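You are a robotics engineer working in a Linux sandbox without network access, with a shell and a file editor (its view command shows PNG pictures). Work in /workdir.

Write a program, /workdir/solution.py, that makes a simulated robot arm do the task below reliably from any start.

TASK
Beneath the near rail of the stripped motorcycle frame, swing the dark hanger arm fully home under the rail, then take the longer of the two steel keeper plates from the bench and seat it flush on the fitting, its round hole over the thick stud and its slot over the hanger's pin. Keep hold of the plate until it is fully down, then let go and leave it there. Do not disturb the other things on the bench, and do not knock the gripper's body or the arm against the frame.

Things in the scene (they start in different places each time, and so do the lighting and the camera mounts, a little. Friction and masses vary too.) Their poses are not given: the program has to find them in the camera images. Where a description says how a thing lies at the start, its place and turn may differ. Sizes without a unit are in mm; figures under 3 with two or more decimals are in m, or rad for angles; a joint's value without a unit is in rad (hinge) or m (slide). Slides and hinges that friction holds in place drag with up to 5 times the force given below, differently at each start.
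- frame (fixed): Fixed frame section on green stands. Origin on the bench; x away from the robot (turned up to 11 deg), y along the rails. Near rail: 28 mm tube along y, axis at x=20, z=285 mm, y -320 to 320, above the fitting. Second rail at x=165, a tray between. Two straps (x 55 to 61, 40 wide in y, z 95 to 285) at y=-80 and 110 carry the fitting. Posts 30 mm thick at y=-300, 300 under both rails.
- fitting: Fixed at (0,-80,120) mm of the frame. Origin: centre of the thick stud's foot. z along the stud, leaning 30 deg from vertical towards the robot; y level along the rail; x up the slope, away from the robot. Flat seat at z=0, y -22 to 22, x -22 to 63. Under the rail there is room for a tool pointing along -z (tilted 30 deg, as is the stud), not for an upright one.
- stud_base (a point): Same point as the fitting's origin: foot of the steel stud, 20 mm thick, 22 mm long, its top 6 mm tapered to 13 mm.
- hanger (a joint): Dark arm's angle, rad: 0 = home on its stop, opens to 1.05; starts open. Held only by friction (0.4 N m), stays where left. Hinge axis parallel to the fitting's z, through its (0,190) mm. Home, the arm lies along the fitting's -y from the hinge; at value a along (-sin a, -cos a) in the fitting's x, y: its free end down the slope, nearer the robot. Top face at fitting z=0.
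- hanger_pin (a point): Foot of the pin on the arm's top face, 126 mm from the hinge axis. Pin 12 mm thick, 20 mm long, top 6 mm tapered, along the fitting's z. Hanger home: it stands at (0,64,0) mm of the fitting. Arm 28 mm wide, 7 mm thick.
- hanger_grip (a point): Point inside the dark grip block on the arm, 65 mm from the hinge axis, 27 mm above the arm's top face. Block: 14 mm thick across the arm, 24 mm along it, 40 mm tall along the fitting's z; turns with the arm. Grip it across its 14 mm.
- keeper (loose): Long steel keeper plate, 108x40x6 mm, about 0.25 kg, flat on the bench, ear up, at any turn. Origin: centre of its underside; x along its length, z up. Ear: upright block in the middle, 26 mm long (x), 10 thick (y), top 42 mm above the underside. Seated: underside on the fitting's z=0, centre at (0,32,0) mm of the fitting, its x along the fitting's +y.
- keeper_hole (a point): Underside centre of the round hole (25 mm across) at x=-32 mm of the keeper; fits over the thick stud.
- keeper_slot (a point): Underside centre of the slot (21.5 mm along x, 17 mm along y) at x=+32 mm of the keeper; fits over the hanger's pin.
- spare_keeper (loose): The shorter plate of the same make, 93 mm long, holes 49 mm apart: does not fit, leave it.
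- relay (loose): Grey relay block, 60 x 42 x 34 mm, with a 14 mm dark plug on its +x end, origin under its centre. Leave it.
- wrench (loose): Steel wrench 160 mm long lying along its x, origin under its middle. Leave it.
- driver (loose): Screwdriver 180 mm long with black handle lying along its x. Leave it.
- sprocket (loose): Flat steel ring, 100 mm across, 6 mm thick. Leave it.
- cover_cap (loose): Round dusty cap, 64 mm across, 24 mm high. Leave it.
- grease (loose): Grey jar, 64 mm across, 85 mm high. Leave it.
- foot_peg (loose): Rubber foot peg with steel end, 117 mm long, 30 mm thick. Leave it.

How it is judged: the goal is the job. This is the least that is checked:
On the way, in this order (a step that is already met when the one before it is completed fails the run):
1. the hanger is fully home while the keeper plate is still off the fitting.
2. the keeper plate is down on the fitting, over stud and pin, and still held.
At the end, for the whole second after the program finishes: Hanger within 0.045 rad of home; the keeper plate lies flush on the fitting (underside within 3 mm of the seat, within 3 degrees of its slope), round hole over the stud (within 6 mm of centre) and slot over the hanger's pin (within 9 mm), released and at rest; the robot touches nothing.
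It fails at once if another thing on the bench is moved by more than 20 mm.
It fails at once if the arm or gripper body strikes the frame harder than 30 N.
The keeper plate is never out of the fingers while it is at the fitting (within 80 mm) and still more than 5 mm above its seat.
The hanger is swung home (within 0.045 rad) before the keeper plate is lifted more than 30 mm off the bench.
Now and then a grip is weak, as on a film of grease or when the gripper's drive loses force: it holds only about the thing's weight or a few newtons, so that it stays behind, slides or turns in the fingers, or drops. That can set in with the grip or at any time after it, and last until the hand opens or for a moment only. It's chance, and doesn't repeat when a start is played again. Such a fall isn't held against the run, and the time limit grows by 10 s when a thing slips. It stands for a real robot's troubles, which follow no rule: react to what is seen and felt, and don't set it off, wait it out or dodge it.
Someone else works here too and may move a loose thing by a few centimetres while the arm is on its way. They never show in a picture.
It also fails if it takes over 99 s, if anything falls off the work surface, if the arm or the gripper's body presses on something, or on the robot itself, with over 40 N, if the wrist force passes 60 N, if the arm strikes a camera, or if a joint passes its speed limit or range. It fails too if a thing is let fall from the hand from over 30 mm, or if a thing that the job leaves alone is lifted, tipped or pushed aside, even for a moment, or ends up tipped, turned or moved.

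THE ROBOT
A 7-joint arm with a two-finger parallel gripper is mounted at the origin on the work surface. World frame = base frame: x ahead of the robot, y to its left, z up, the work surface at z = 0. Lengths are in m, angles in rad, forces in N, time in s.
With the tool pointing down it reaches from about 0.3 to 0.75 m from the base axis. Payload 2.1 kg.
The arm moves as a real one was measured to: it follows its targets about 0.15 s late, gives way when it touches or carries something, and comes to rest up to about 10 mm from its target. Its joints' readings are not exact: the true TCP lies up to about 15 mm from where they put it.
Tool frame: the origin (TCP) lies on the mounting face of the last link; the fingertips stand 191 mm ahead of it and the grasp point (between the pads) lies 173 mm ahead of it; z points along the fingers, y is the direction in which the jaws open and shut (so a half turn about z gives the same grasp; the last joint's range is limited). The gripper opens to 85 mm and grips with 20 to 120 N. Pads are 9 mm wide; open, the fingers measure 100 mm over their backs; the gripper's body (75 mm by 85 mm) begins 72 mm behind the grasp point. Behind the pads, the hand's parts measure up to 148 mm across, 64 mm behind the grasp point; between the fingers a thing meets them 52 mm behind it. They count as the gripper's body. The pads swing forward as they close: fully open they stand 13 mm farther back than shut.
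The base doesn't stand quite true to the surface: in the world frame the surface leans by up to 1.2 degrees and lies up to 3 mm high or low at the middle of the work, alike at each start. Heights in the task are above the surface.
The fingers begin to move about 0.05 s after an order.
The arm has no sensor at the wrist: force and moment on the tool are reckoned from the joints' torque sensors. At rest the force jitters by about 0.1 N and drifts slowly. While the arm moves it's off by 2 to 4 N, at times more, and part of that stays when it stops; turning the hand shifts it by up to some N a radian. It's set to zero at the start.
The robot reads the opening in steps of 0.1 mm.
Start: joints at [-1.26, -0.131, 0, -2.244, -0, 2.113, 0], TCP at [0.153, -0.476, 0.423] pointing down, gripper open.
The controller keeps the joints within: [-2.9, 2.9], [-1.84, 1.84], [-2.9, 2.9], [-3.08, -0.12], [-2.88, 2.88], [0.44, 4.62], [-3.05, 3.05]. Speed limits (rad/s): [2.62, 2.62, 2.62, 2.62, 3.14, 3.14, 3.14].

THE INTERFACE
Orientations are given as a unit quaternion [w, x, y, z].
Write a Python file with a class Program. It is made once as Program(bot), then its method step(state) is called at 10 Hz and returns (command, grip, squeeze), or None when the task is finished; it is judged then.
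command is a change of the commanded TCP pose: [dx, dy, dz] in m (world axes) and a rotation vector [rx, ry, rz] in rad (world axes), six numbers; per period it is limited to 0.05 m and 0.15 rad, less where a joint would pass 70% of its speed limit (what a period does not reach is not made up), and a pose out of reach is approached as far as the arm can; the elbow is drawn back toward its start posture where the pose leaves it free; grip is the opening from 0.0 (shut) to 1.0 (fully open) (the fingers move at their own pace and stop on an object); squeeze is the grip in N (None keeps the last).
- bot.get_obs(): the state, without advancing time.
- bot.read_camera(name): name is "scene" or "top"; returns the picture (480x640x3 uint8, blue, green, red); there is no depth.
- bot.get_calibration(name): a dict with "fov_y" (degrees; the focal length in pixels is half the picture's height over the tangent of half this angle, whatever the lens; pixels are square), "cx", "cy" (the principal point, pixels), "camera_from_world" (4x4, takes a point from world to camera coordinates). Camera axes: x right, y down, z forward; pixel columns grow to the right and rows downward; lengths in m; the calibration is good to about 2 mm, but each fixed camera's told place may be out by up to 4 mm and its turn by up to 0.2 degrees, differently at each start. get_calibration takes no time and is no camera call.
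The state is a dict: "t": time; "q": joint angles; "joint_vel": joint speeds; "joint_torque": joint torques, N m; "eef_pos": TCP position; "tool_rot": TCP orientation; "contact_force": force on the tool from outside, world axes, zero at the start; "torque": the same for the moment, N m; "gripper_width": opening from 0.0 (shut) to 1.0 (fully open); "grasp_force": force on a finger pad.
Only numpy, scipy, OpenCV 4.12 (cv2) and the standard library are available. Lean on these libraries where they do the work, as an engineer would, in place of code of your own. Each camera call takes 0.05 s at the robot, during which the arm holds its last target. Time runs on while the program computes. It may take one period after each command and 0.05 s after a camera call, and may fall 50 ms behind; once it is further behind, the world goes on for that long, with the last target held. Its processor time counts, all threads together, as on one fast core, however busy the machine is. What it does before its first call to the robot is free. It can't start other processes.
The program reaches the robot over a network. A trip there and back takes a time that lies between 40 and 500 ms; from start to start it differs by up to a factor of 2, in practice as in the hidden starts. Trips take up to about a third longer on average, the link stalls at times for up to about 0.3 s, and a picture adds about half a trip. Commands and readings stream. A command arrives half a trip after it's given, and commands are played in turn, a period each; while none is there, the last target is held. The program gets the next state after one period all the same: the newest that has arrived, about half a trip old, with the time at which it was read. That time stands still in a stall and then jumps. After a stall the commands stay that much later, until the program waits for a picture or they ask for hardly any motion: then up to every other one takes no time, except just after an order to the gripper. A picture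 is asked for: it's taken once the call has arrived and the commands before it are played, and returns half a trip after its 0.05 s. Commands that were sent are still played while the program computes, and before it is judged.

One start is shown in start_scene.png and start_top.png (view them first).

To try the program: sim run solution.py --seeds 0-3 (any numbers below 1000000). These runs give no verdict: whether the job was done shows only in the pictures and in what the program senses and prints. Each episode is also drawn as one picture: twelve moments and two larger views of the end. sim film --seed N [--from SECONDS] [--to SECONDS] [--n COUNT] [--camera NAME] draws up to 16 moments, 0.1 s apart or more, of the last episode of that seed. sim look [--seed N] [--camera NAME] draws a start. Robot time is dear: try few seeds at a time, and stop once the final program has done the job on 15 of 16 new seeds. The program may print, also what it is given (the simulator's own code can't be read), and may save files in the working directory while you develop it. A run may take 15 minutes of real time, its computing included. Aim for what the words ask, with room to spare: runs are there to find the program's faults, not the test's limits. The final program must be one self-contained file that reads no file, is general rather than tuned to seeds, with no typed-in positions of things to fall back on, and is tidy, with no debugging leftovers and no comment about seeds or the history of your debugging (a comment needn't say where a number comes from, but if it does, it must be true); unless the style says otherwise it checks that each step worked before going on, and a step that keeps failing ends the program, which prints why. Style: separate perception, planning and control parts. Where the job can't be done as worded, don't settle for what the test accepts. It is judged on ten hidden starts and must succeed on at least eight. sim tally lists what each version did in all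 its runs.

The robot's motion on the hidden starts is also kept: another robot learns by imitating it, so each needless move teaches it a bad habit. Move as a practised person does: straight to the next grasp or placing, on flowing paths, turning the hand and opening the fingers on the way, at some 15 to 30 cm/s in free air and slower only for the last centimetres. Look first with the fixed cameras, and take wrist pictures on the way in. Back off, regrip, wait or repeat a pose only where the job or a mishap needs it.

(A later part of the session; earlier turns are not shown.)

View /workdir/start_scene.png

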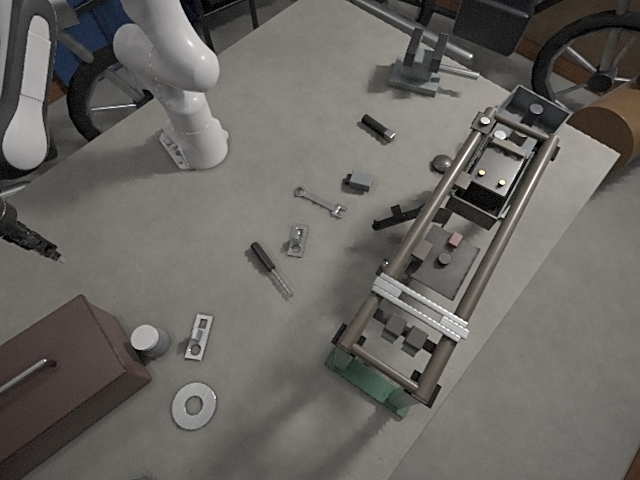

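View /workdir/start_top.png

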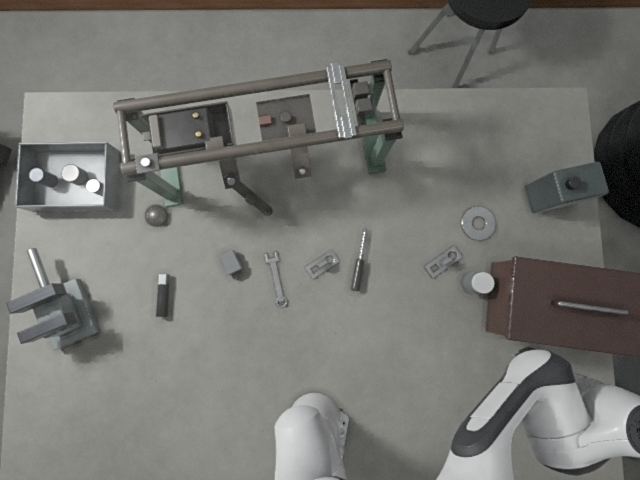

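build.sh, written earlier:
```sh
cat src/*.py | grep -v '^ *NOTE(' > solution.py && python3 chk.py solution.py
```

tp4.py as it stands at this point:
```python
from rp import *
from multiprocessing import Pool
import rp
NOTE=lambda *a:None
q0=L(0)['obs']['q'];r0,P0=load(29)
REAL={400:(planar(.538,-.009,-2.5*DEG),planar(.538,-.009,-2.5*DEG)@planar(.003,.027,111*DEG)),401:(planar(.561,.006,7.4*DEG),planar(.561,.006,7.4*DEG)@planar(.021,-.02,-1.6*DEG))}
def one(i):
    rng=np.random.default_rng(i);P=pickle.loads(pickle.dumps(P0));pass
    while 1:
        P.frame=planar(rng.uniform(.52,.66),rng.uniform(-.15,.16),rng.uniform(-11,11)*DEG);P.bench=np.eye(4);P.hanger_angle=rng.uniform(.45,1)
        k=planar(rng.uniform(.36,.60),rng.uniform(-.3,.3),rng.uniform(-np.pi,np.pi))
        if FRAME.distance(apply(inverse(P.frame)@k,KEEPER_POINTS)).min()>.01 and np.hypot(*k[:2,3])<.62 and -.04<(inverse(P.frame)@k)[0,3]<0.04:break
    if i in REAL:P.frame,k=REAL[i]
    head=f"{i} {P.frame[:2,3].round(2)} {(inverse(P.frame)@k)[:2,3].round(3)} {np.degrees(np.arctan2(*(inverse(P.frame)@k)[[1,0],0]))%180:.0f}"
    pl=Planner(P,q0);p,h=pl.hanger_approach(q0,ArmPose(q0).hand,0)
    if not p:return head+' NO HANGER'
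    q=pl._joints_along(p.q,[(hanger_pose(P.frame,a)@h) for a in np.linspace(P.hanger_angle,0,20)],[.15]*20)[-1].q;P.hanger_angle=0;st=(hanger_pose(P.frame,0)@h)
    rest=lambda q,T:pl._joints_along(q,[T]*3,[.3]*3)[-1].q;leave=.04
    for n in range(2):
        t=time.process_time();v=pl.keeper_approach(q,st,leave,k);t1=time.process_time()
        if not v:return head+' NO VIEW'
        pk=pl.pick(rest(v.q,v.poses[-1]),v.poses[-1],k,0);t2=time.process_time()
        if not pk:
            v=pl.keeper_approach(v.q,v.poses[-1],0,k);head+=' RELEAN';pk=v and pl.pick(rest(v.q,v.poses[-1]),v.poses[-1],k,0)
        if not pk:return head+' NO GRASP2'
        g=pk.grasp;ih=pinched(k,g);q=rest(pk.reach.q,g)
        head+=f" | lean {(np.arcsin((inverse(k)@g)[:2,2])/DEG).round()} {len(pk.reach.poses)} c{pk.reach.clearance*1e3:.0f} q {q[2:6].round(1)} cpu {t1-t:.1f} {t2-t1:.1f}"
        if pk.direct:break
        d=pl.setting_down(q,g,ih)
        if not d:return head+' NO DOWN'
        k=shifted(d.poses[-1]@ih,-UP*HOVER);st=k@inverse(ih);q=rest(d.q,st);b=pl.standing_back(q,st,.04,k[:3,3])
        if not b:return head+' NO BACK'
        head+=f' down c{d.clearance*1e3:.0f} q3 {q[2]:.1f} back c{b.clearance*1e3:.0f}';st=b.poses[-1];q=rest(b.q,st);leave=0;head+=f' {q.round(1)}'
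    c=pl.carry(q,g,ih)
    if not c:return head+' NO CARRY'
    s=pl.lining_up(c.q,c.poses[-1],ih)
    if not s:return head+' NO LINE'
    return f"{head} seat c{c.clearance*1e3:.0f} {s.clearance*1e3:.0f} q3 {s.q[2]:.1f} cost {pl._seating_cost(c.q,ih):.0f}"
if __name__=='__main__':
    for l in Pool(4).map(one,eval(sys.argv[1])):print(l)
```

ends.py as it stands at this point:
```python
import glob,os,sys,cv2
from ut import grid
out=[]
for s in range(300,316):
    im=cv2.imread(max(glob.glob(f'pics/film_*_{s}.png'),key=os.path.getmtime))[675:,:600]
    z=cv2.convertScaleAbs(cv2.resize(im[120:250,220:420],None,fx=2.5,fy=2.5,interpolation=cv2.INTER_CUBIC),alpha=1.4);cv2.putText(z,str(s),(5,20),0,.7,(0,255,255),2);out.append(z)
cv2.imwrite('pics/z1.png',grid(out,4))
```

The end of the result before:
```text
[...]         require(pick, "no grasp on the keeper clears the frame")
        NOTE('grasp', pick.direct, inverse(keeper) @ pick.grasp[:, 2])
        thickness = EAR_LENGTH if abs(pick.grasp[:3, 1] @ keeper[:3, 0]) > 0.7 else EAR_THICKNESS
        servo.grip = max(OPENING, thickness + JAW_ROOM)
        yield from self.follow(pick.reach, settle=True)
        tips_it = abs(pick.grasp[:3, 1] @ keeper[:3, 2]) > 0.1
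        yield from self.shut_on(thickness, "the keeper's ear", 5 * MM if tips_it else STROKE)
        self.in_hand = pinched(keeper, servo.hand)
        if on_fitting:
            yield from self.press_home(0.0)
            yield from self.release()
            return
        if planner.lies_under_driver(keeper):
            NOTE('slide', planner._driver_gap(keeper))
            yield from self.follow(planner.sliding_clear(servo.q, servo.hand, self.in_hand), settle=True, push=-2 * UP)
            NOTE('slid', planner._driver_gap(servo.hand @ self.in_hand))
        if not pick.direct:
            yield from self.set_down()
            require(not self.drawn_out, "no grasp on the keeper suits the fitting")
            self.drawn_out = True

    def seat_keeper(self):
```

```bash
cd /workdir && sed 's/rng.uniform(.36,.60),rng.uniform(-.3,.3)/rng.uniform(.36,.58),rng.uniform(-.36,.36)/; s/-.04<(inverse(P.frame)@k)\[0,3\]<0.04/(inverse(P.frame)@k)[0,3]<0.04/' tp4.py > tp5.py; OMP_NUM_THREADS=1 OPENBLAS_NUM_THREADS=1 python3 tp5.py 'range(1000,1200)' > all.txt; echo NO $(grep -c NO all.txt) down $(grep -c down all.txt); grep NO all.txt | cut -c1-200; sh build.sh; awk 'length>120' solution.py; grep -n -i -E "NOTE|seed|debug|open\(" solution.py; sim run solution.py --seeds 500-507 | grep -v -E "drawn|printed:"; sim tally | tail -1
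```

```text
NO 1 down 11
1021 [ 0.57 -0.12] [-0.086  0.476] 62 | lean [ 0. -0.] 10 c40 q [ 0.1 -2.3 -0.1  2.7] cpu 0.2 0.1 NO LINE
seed 500: ran (23.99 s, 2.19 s of it while the program computed)
  peaks (forces smoothed over 0.04 s; joint_speed as a share of its limit): {'wrist_N': 33.65, 'joint_speed': 0.35}; upsets: ['keeper was moved 22 mm at 4.1 s']
    Done: the hanger is home and the keeper is seated.
seed 501: ran (22.88 s, 2.0 s of it while the program computed)
  peaks (forces smoothed over 0.04 s; joint_speed as a share of its limit): {'wrist_N': 31.16, 'joint_speed': 0.35}
    Done: the hanger is home and the keeper is seated.
seed 502: ran (21.69 s, 1.81 s of it while the program computed)
  peaks (forces smoothed over 0.04 s; joint_speed as a share of its limit): {'wrist_N': 31.16, 'joint_speed': 0.47}; upsets: ['keeper was moved 20 mm at 3.4 s']
    Done: the hanger is home and the keeper is seated.
seed 503: ran (31.87 s, 3.21 s of it while the program computed)
  peaks (forces smoothed over 0.04 s; joint_speed as a share of its limit): {'wrist_N': 36.12, 'joint_speed': 0.41}
    Trying again: the keeper slipped out of the fingers.
    Done: the hanger is home and the keeper is seated.
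seed 504: ran (22.18 s, 1.84 s of it while the program computed)
  peaks (forces smoothed over 0.04 s; joint_speed as a share of its limit): {'wrist_N': 33.34, 'joint_speed': 0.39}
    Done: the hanger is home and the keeper is seated.
seed 505: ran (21.6 s, 1.97 s of it while the program computed)
  peaks (forces smoothed over 0.04 s; joint_speed as a share of its limit): {'wrist_N': 30.3, 'joint_speed': 0.45}
    Done: the hanger is home and the keeper is seated.
seed 506: ran (41.63 s, 4.93 s of it while the program computed)
  peaks (forces smoothed over 0.04 s; joint_speed as a share of its limit): {'wrist_N': 25.38, 'joint_speed': 0.51}; upsets: ['keeper was moved 34 mm at 3.8 s']
    Done: the hanger is home and the keeper is seated.
seed 507: ran (21.37 s, 1.86 s of it while the program computed)
  peaks (forces smoothed over 0.04 s; joint_speed as a share of its limit): {'wrist_N': 37.1, 'joint_speed': 0.46}
    Done: the hanger is home and the keeper is seated.
8 run
version 24, solution.py as it stands: 8 runs, on seeds 500-507; peak wrist force 37 N, highest fall 46 mm, largest shift of a thing to be left alone 0 mm
```

```bash
cd /workdir && sim run solution.py --seeds 508-515 | grep -v -E "drawn|printed:"; sim tally | tail -1; sed -i 's/range(300,316)/range(500,516)/' ends.py; python3 ends.py; cp $(ls -t pics/film_*_503.png|head -1) pics/a.png; cp $(ls -t pics/film_*_506.png|head -1) pics/b.png
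```

View /workdir/pics/z1.png

View /workdir/pics/a.png

View /workdir/pics/b.png

```text
seed 508: ran (21.79 s, 2.05 s of it while the program computed)
  peaks (forces smoothed over 0.04 s; joint_speed as a share of its limit): {'wrist_N': 27.37, 'joint_speed': 0.35}; upsets: ['keeper was moved 34 mm at 10.2 s']
    Done: the hanger is home and the keeper is seated.
seed 509: ran (23.79 s, 1.87 s of it while the program computed)
  peaks (forces smoothed over 0.04 s; joint_speed as a share of its limit): {'wrist_N': 30.75, 'joint_speed': 0.45}
    Done: the hanger is home and the keeper is seated.
seed 510: ran (24.02 s, 2.41 s of it while the program computed)
  peaks (forces smoothed over 0.04 s; joint_speed as a share of its limit): {'wrist_N': 28.52, 'joint_speed': 0.44}
    Done: the hanger is home and the keeper is seated.
seed 511: ran (23.83 s, 2.23 s of it while the program computed)
  peaks (forces smoothed over 0.04 s; joint_speed as a share of its limit): {'wrist_N': 31.02, 'joint_speed': 0.43}
    Trying again: the keeper slipped out of the fingers.
    Done: the hanger is home and the keeper is seated.
seed 512: ran (22.21 s, 1.78 s of it while the program computed)
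  peaks (forces smoothed over 0.04 s; joint_speed as a share of its limit): {'wrist_N': 26.28, 'joint_speed': 0.44}
    Done: the hanger is home and the keeper is seated.
seed 513: ran (22.47 s, 1.88 s of it while the program computed)
  peaks (forces smoothed over 0.04 s; joint_speed as a share of its limit): {'wrist_N': 31.49, 'joint_speed': 0.37}; upsets: ['keeper was moved 31 mm at 3.0 s']
    Done: the hanger is home and the keeper is seated.
seed 514: ran (54.43 s, 4.92 s of it while the program computed)
  peaks (forces smoothed over 0.04 s; joint_speed as a share of its limit): {'wrist_N': 53.02, 'joint_speed': 0.71}
    Trying again: the keeper was not found lying ear up on the bench.
    Trying again: no clear path within the joints' ranges was found.
    Done: the hanger is home and the keeper is seated.
seed 515: ran (23.2 s, 2.24 s of it while the program computed)
  peaks (forces smoothed over 0.04 s; joint_speed as a share of its limit): {'wrist_N': 29.49, 'joint_speed': 0.3}
    Done: the hanger is home and the keeper is seated.
8 run
version 24, solution.py as it stands: 16 runs, on seeds 500-515; peak wrist force 53 N, highest fall 46 mm, largest shift of a thing to be left alone 0 mm
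```

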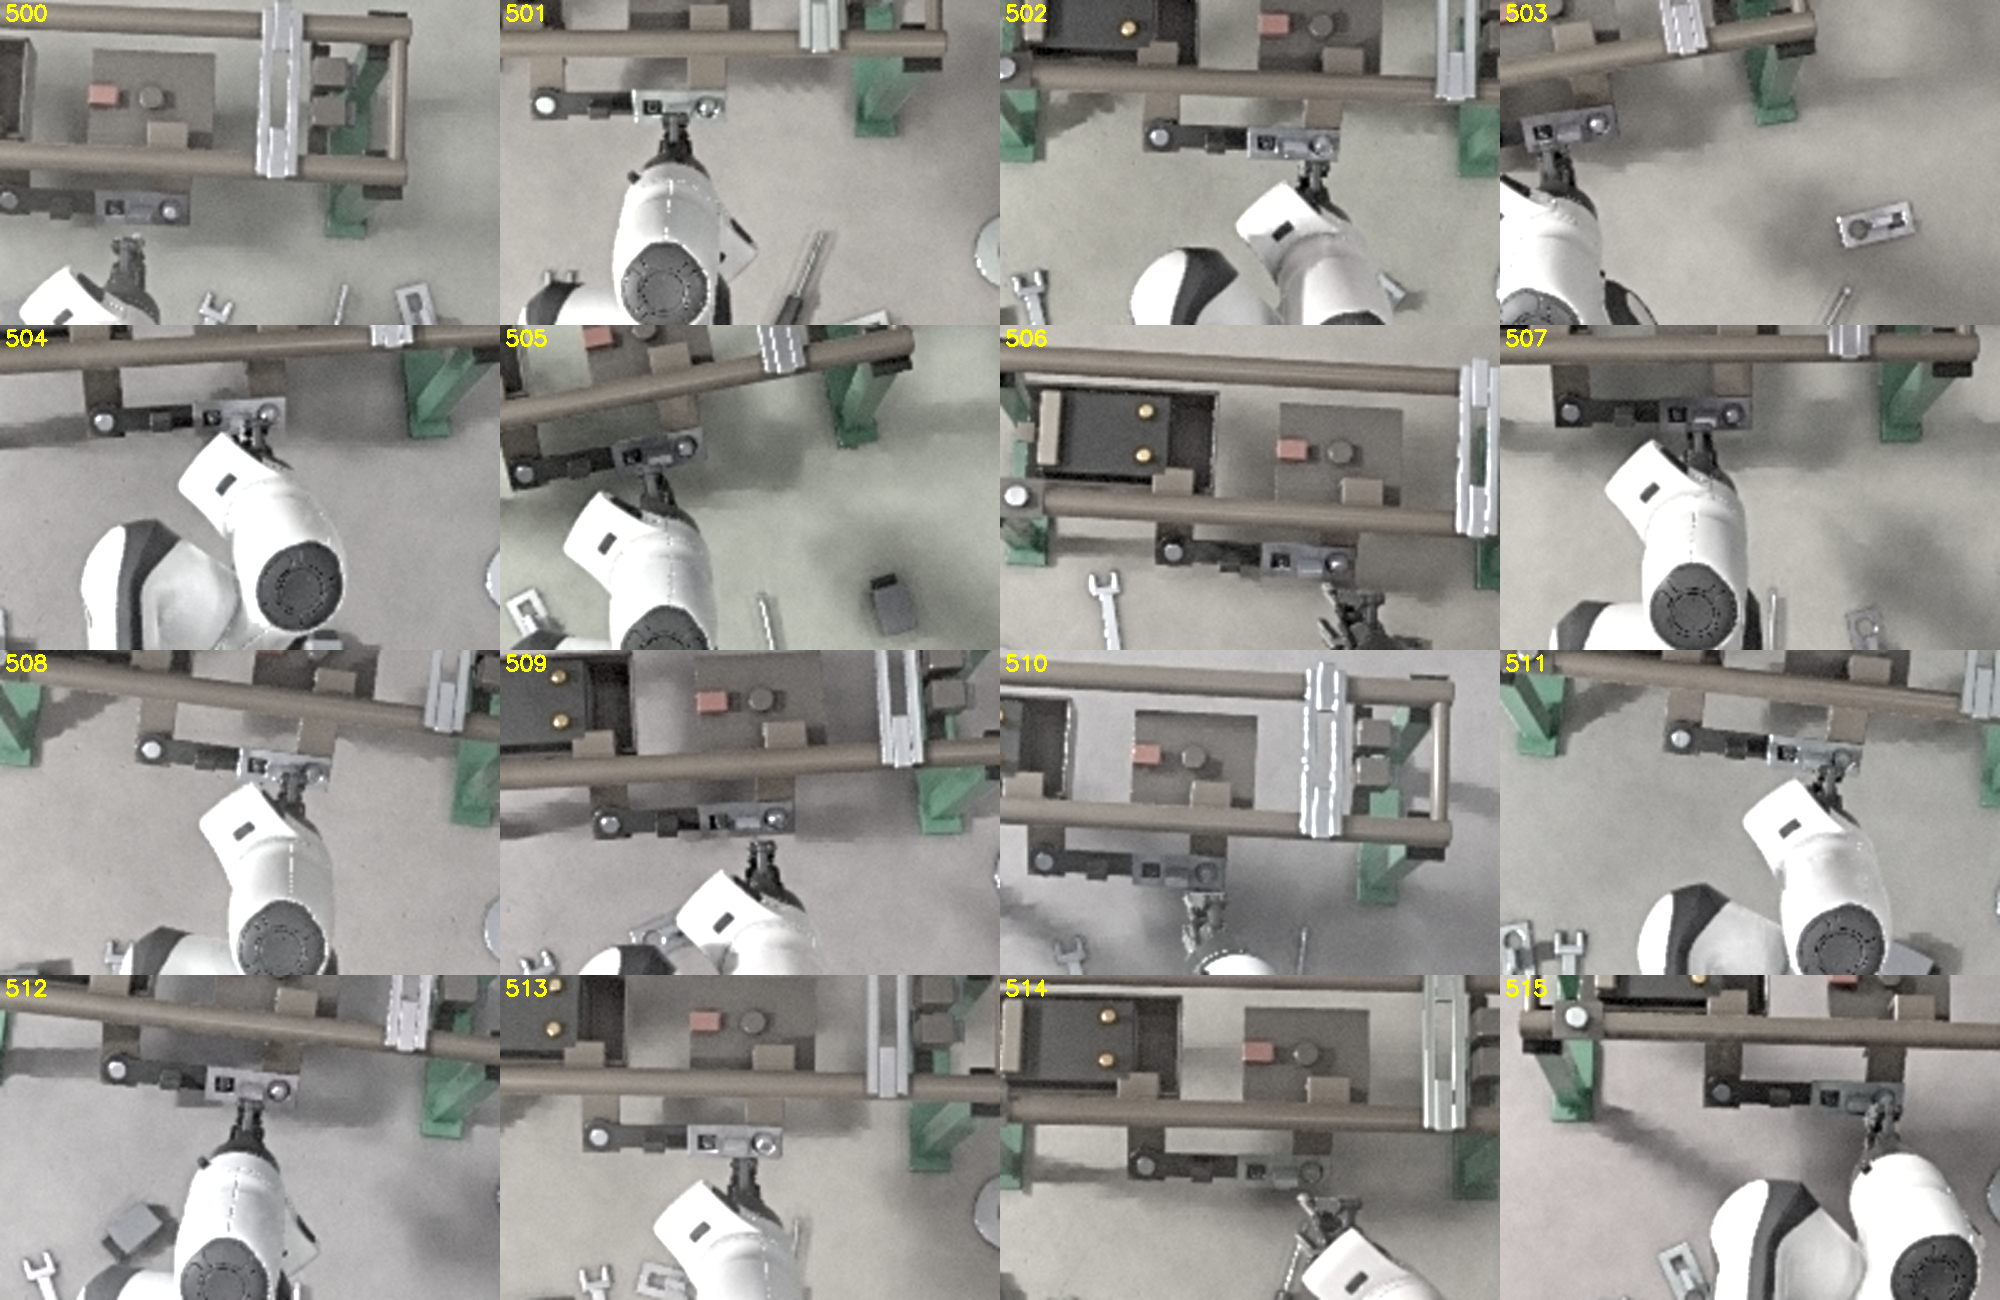

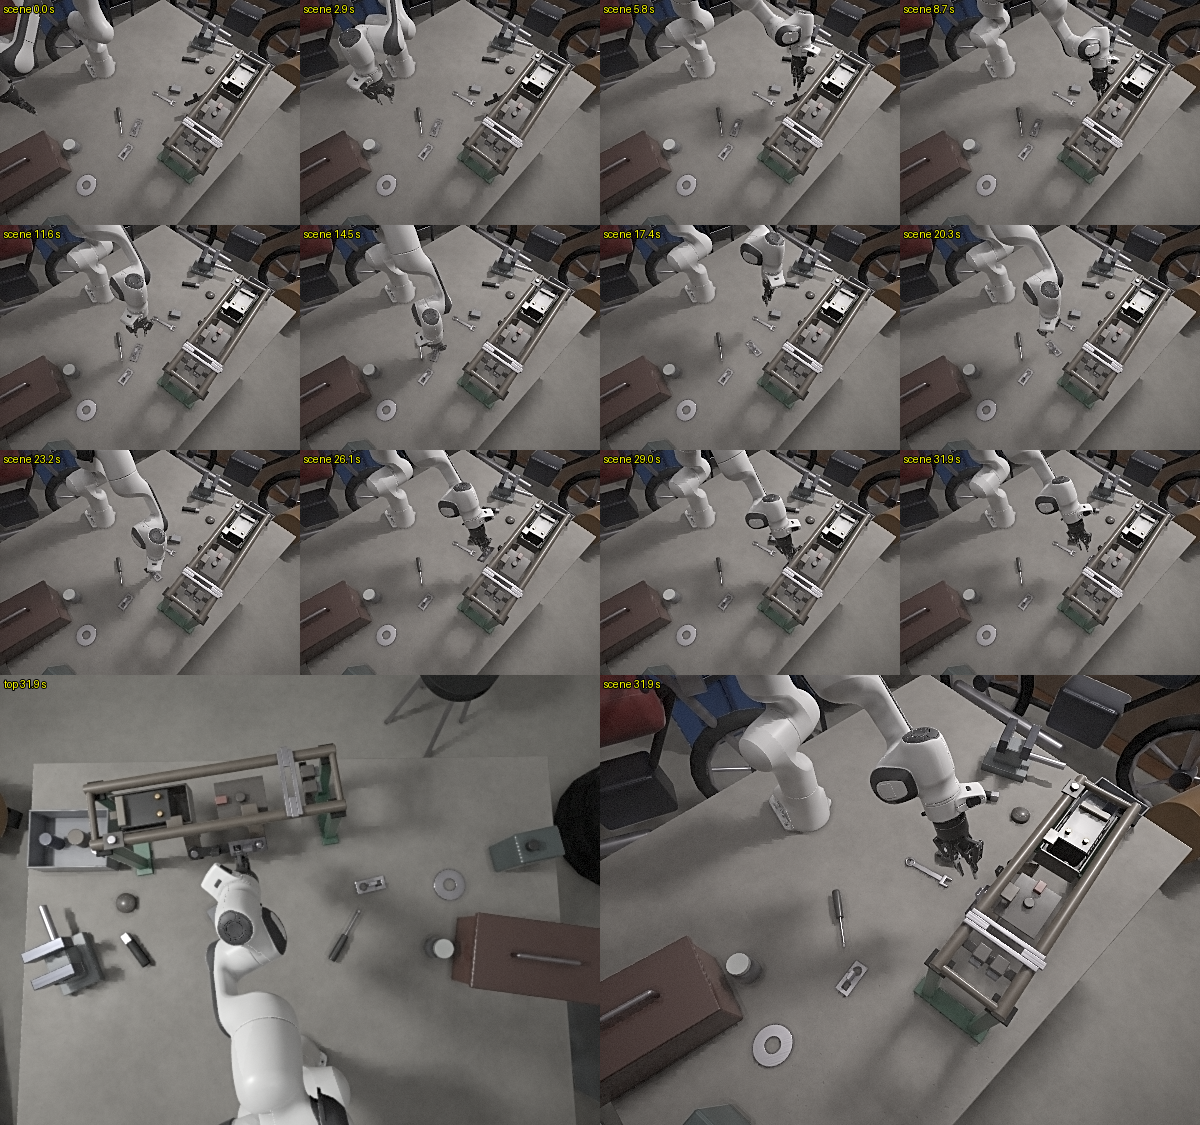

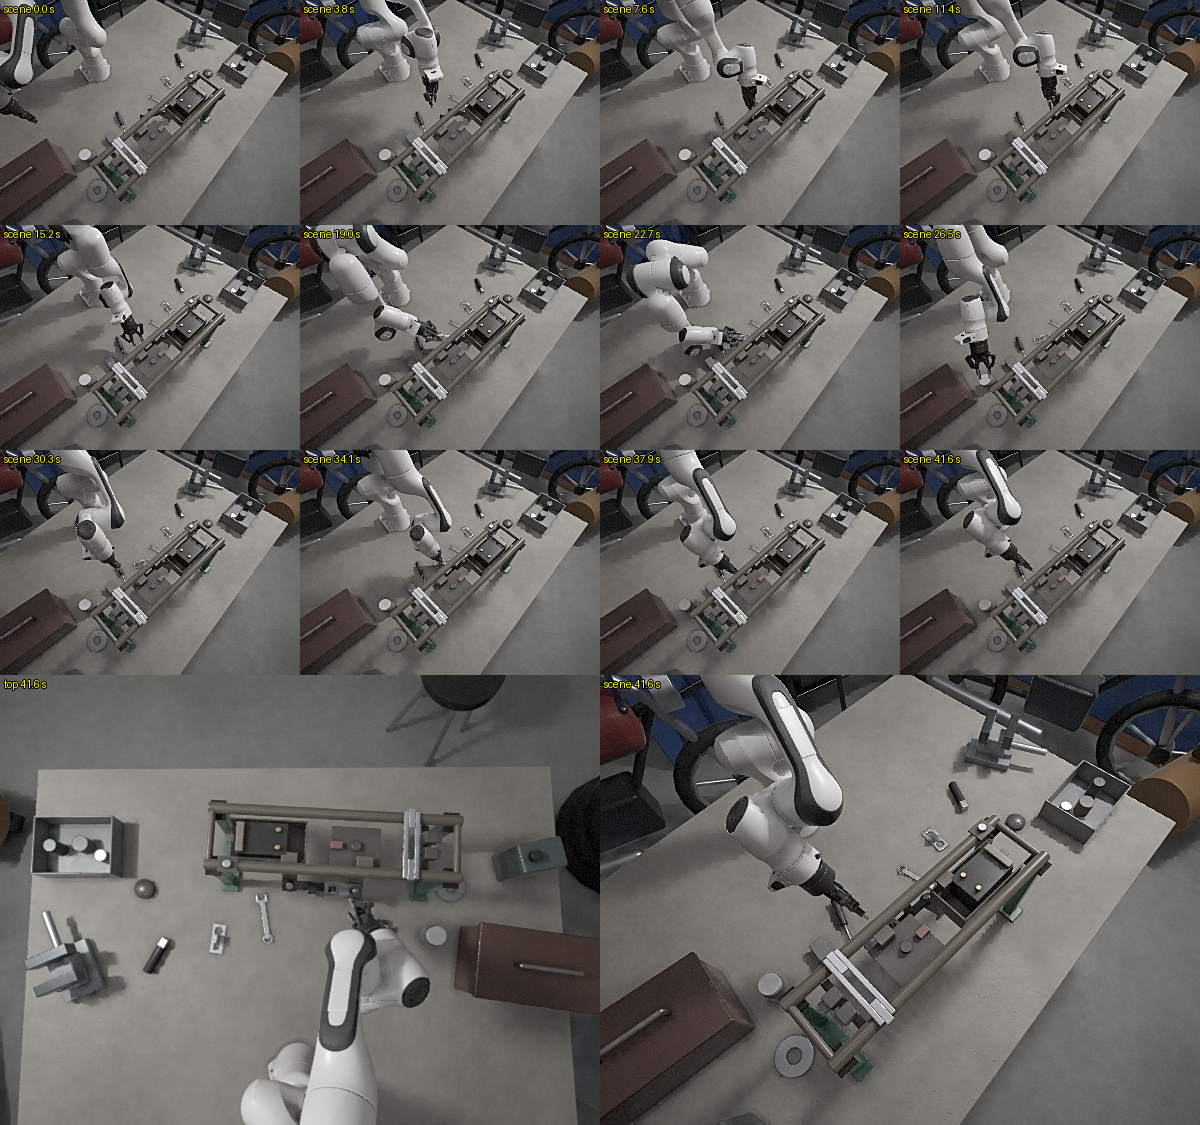

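```bash
cd /workdir && cp $(ls -t pics/film_*_514.png|head -1) pics/a.png; sim film --seed 514 --from 8 --to 53 --n 16 --camera top; cp $(ls -t pics/part_*_514.png|head -1) pics/b.png
```

View /workdir/pics/a.png

View /workdir/pics/b.png

```text
picture: /workdir/pics/part_6_514.png
```

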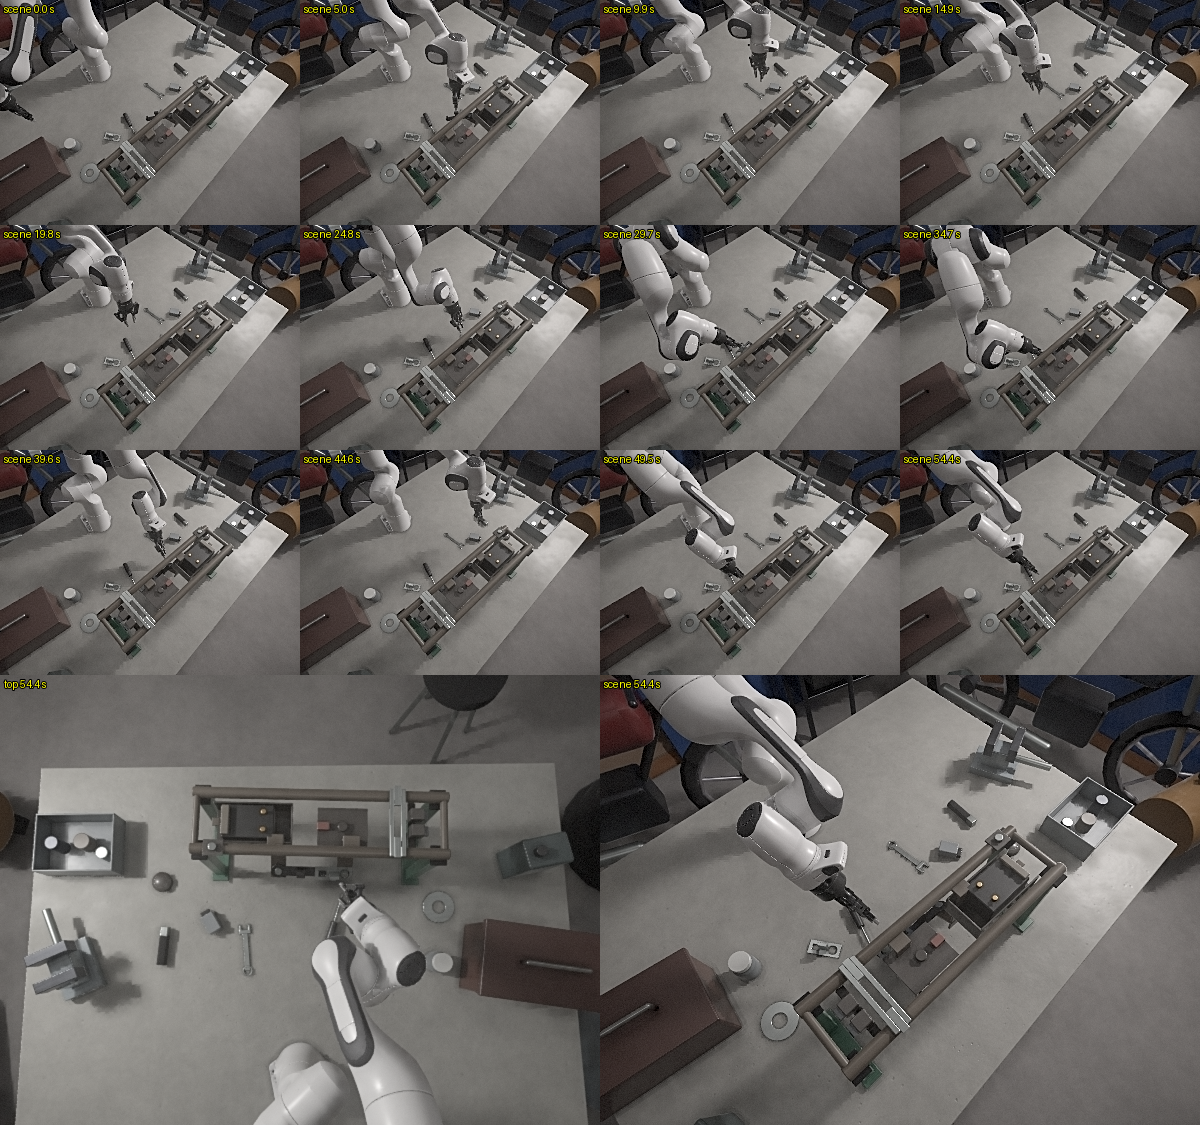

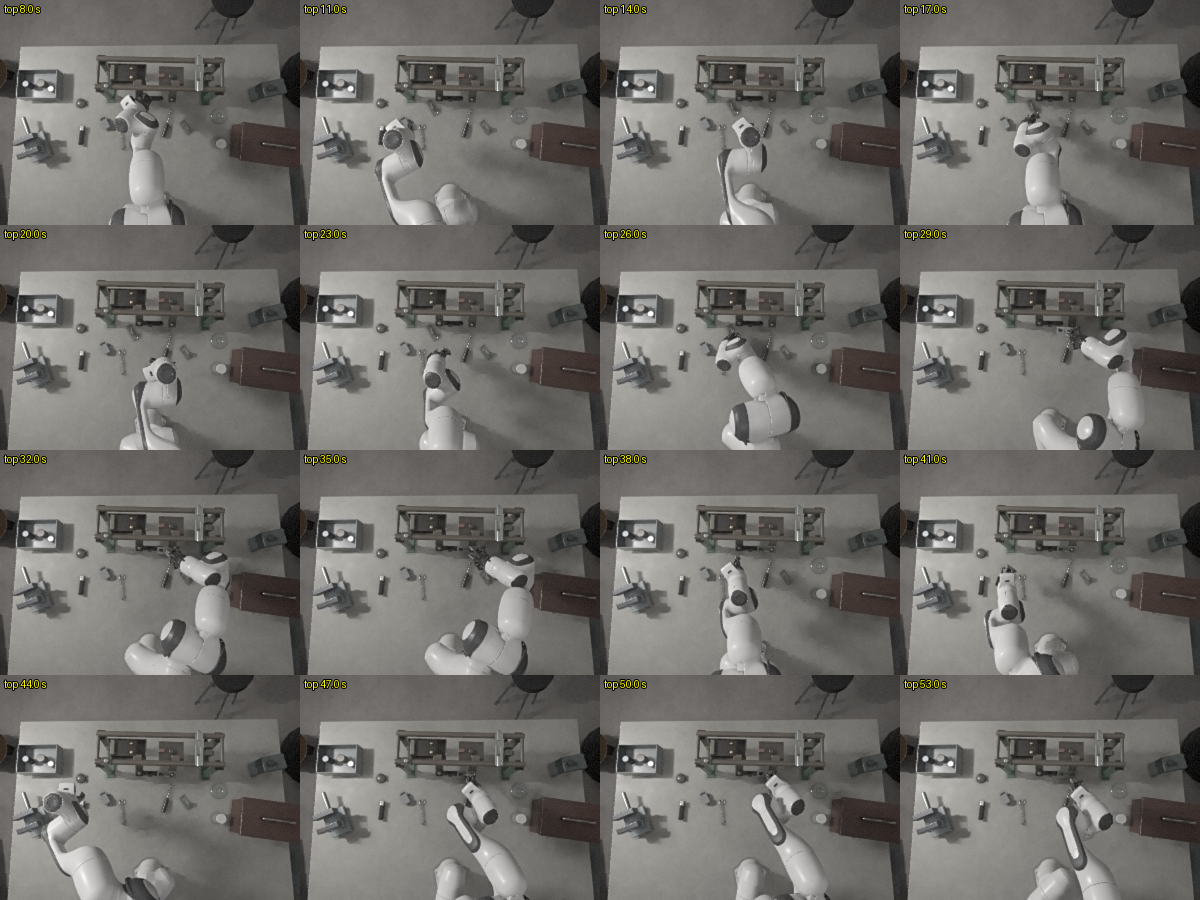

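```bash
cd /workdir && python3 -m py_compile solution.py && sed -n 1,30p solution.py; python3 -m pyflakes solution.py 2>/dev/null; for n in $(grep -o -E "^(def |class )?[A-Za-z_]+( =|\()|^    def [a-z_]+" solution.py | sed -E 's/(    )?def |class | =|\(//g' | sort -u); do [ $(grep -c -w $n solution.py) -lt 2 ] && echo unused $n; done; sim tally | tail -7
```

```text
"""Swing the hanger home under the frame's rail, then seat the long keeper plate over stud and pin.

Perception fits edge models of frame, hanger, plates and gripper to the two fixed cameras' pictures.
Planner chooses grasps and times smooth paths. Servo makes the soft arm follow them. Program holds
the steps of the job.
"""
from collections import Counter, deque
from functools import lru_cache
from itertools import islice, product, tee
from typing import NamedTuple

import cv2
import numpy as np
from scipy.interpolate import BPoly, PchipInterpolator
from scipy.optimize import least_squares
from scipy.spatial import ConvexHull
from scipy.spatial.transform import Rotation

cv2.setNumThreads(1)
MM = 1e-3
DEG = np.pi / 180


# ----------------------------------------------------------------------------------------------
# Geometry: poses are 4x4 matrices, bodies are unions of convex solids
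# ----------------------------------------------------------------------------------------------

def pose(xyz=(0, 0, 0), rotvec=(0, 0, 0)):
    T = np.eye(4)
    T[:3, :3] = cv2.Rodrigues(np.array(rotvec, float))[0]
unused __len__
version 18, dev.py: 6 runs, on seeds 24,35,37,301,314-315; peak wrist force 31 N, highest fall 0 mm, largest shift of a thing to be left alone 0 mm
version 19, solution.py: 16 runs, on seeds 300-315; peak wrist force 40 N, highest fall 51 mm, largest shift of a thing to be left alone 0 mm
version 20, dev.py: 3 runs, on seeds 314,400-401; peak wrist force 33 N, highest fall 0 mm, largest shift of a thing to be left alone 0 mm
version 21, solution.py: 8 runs, on seeds 400-407; peak wrist force 37 N, highest fall 0 mm, largest shift of a thing to be left alone 0 mm
version 22, dev.py: 2 runs, on seeds 400-401; peak wrist force 33 N, highest fall 0 mm, largest shift of a thing to be left alone 0 mm
version 23, dev.py: 2 runs, on seeds 400-401; peak wrist force 34 N, highest fall 0 mm, largest shift of a thing to be left alone 0 mm
version 24, solution.py as it stands: 16 runs, on seeds 500-515; peak wrist force 53 N, highest fall 46 mm, largest shift of a thing to be left alone 0 mm
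```

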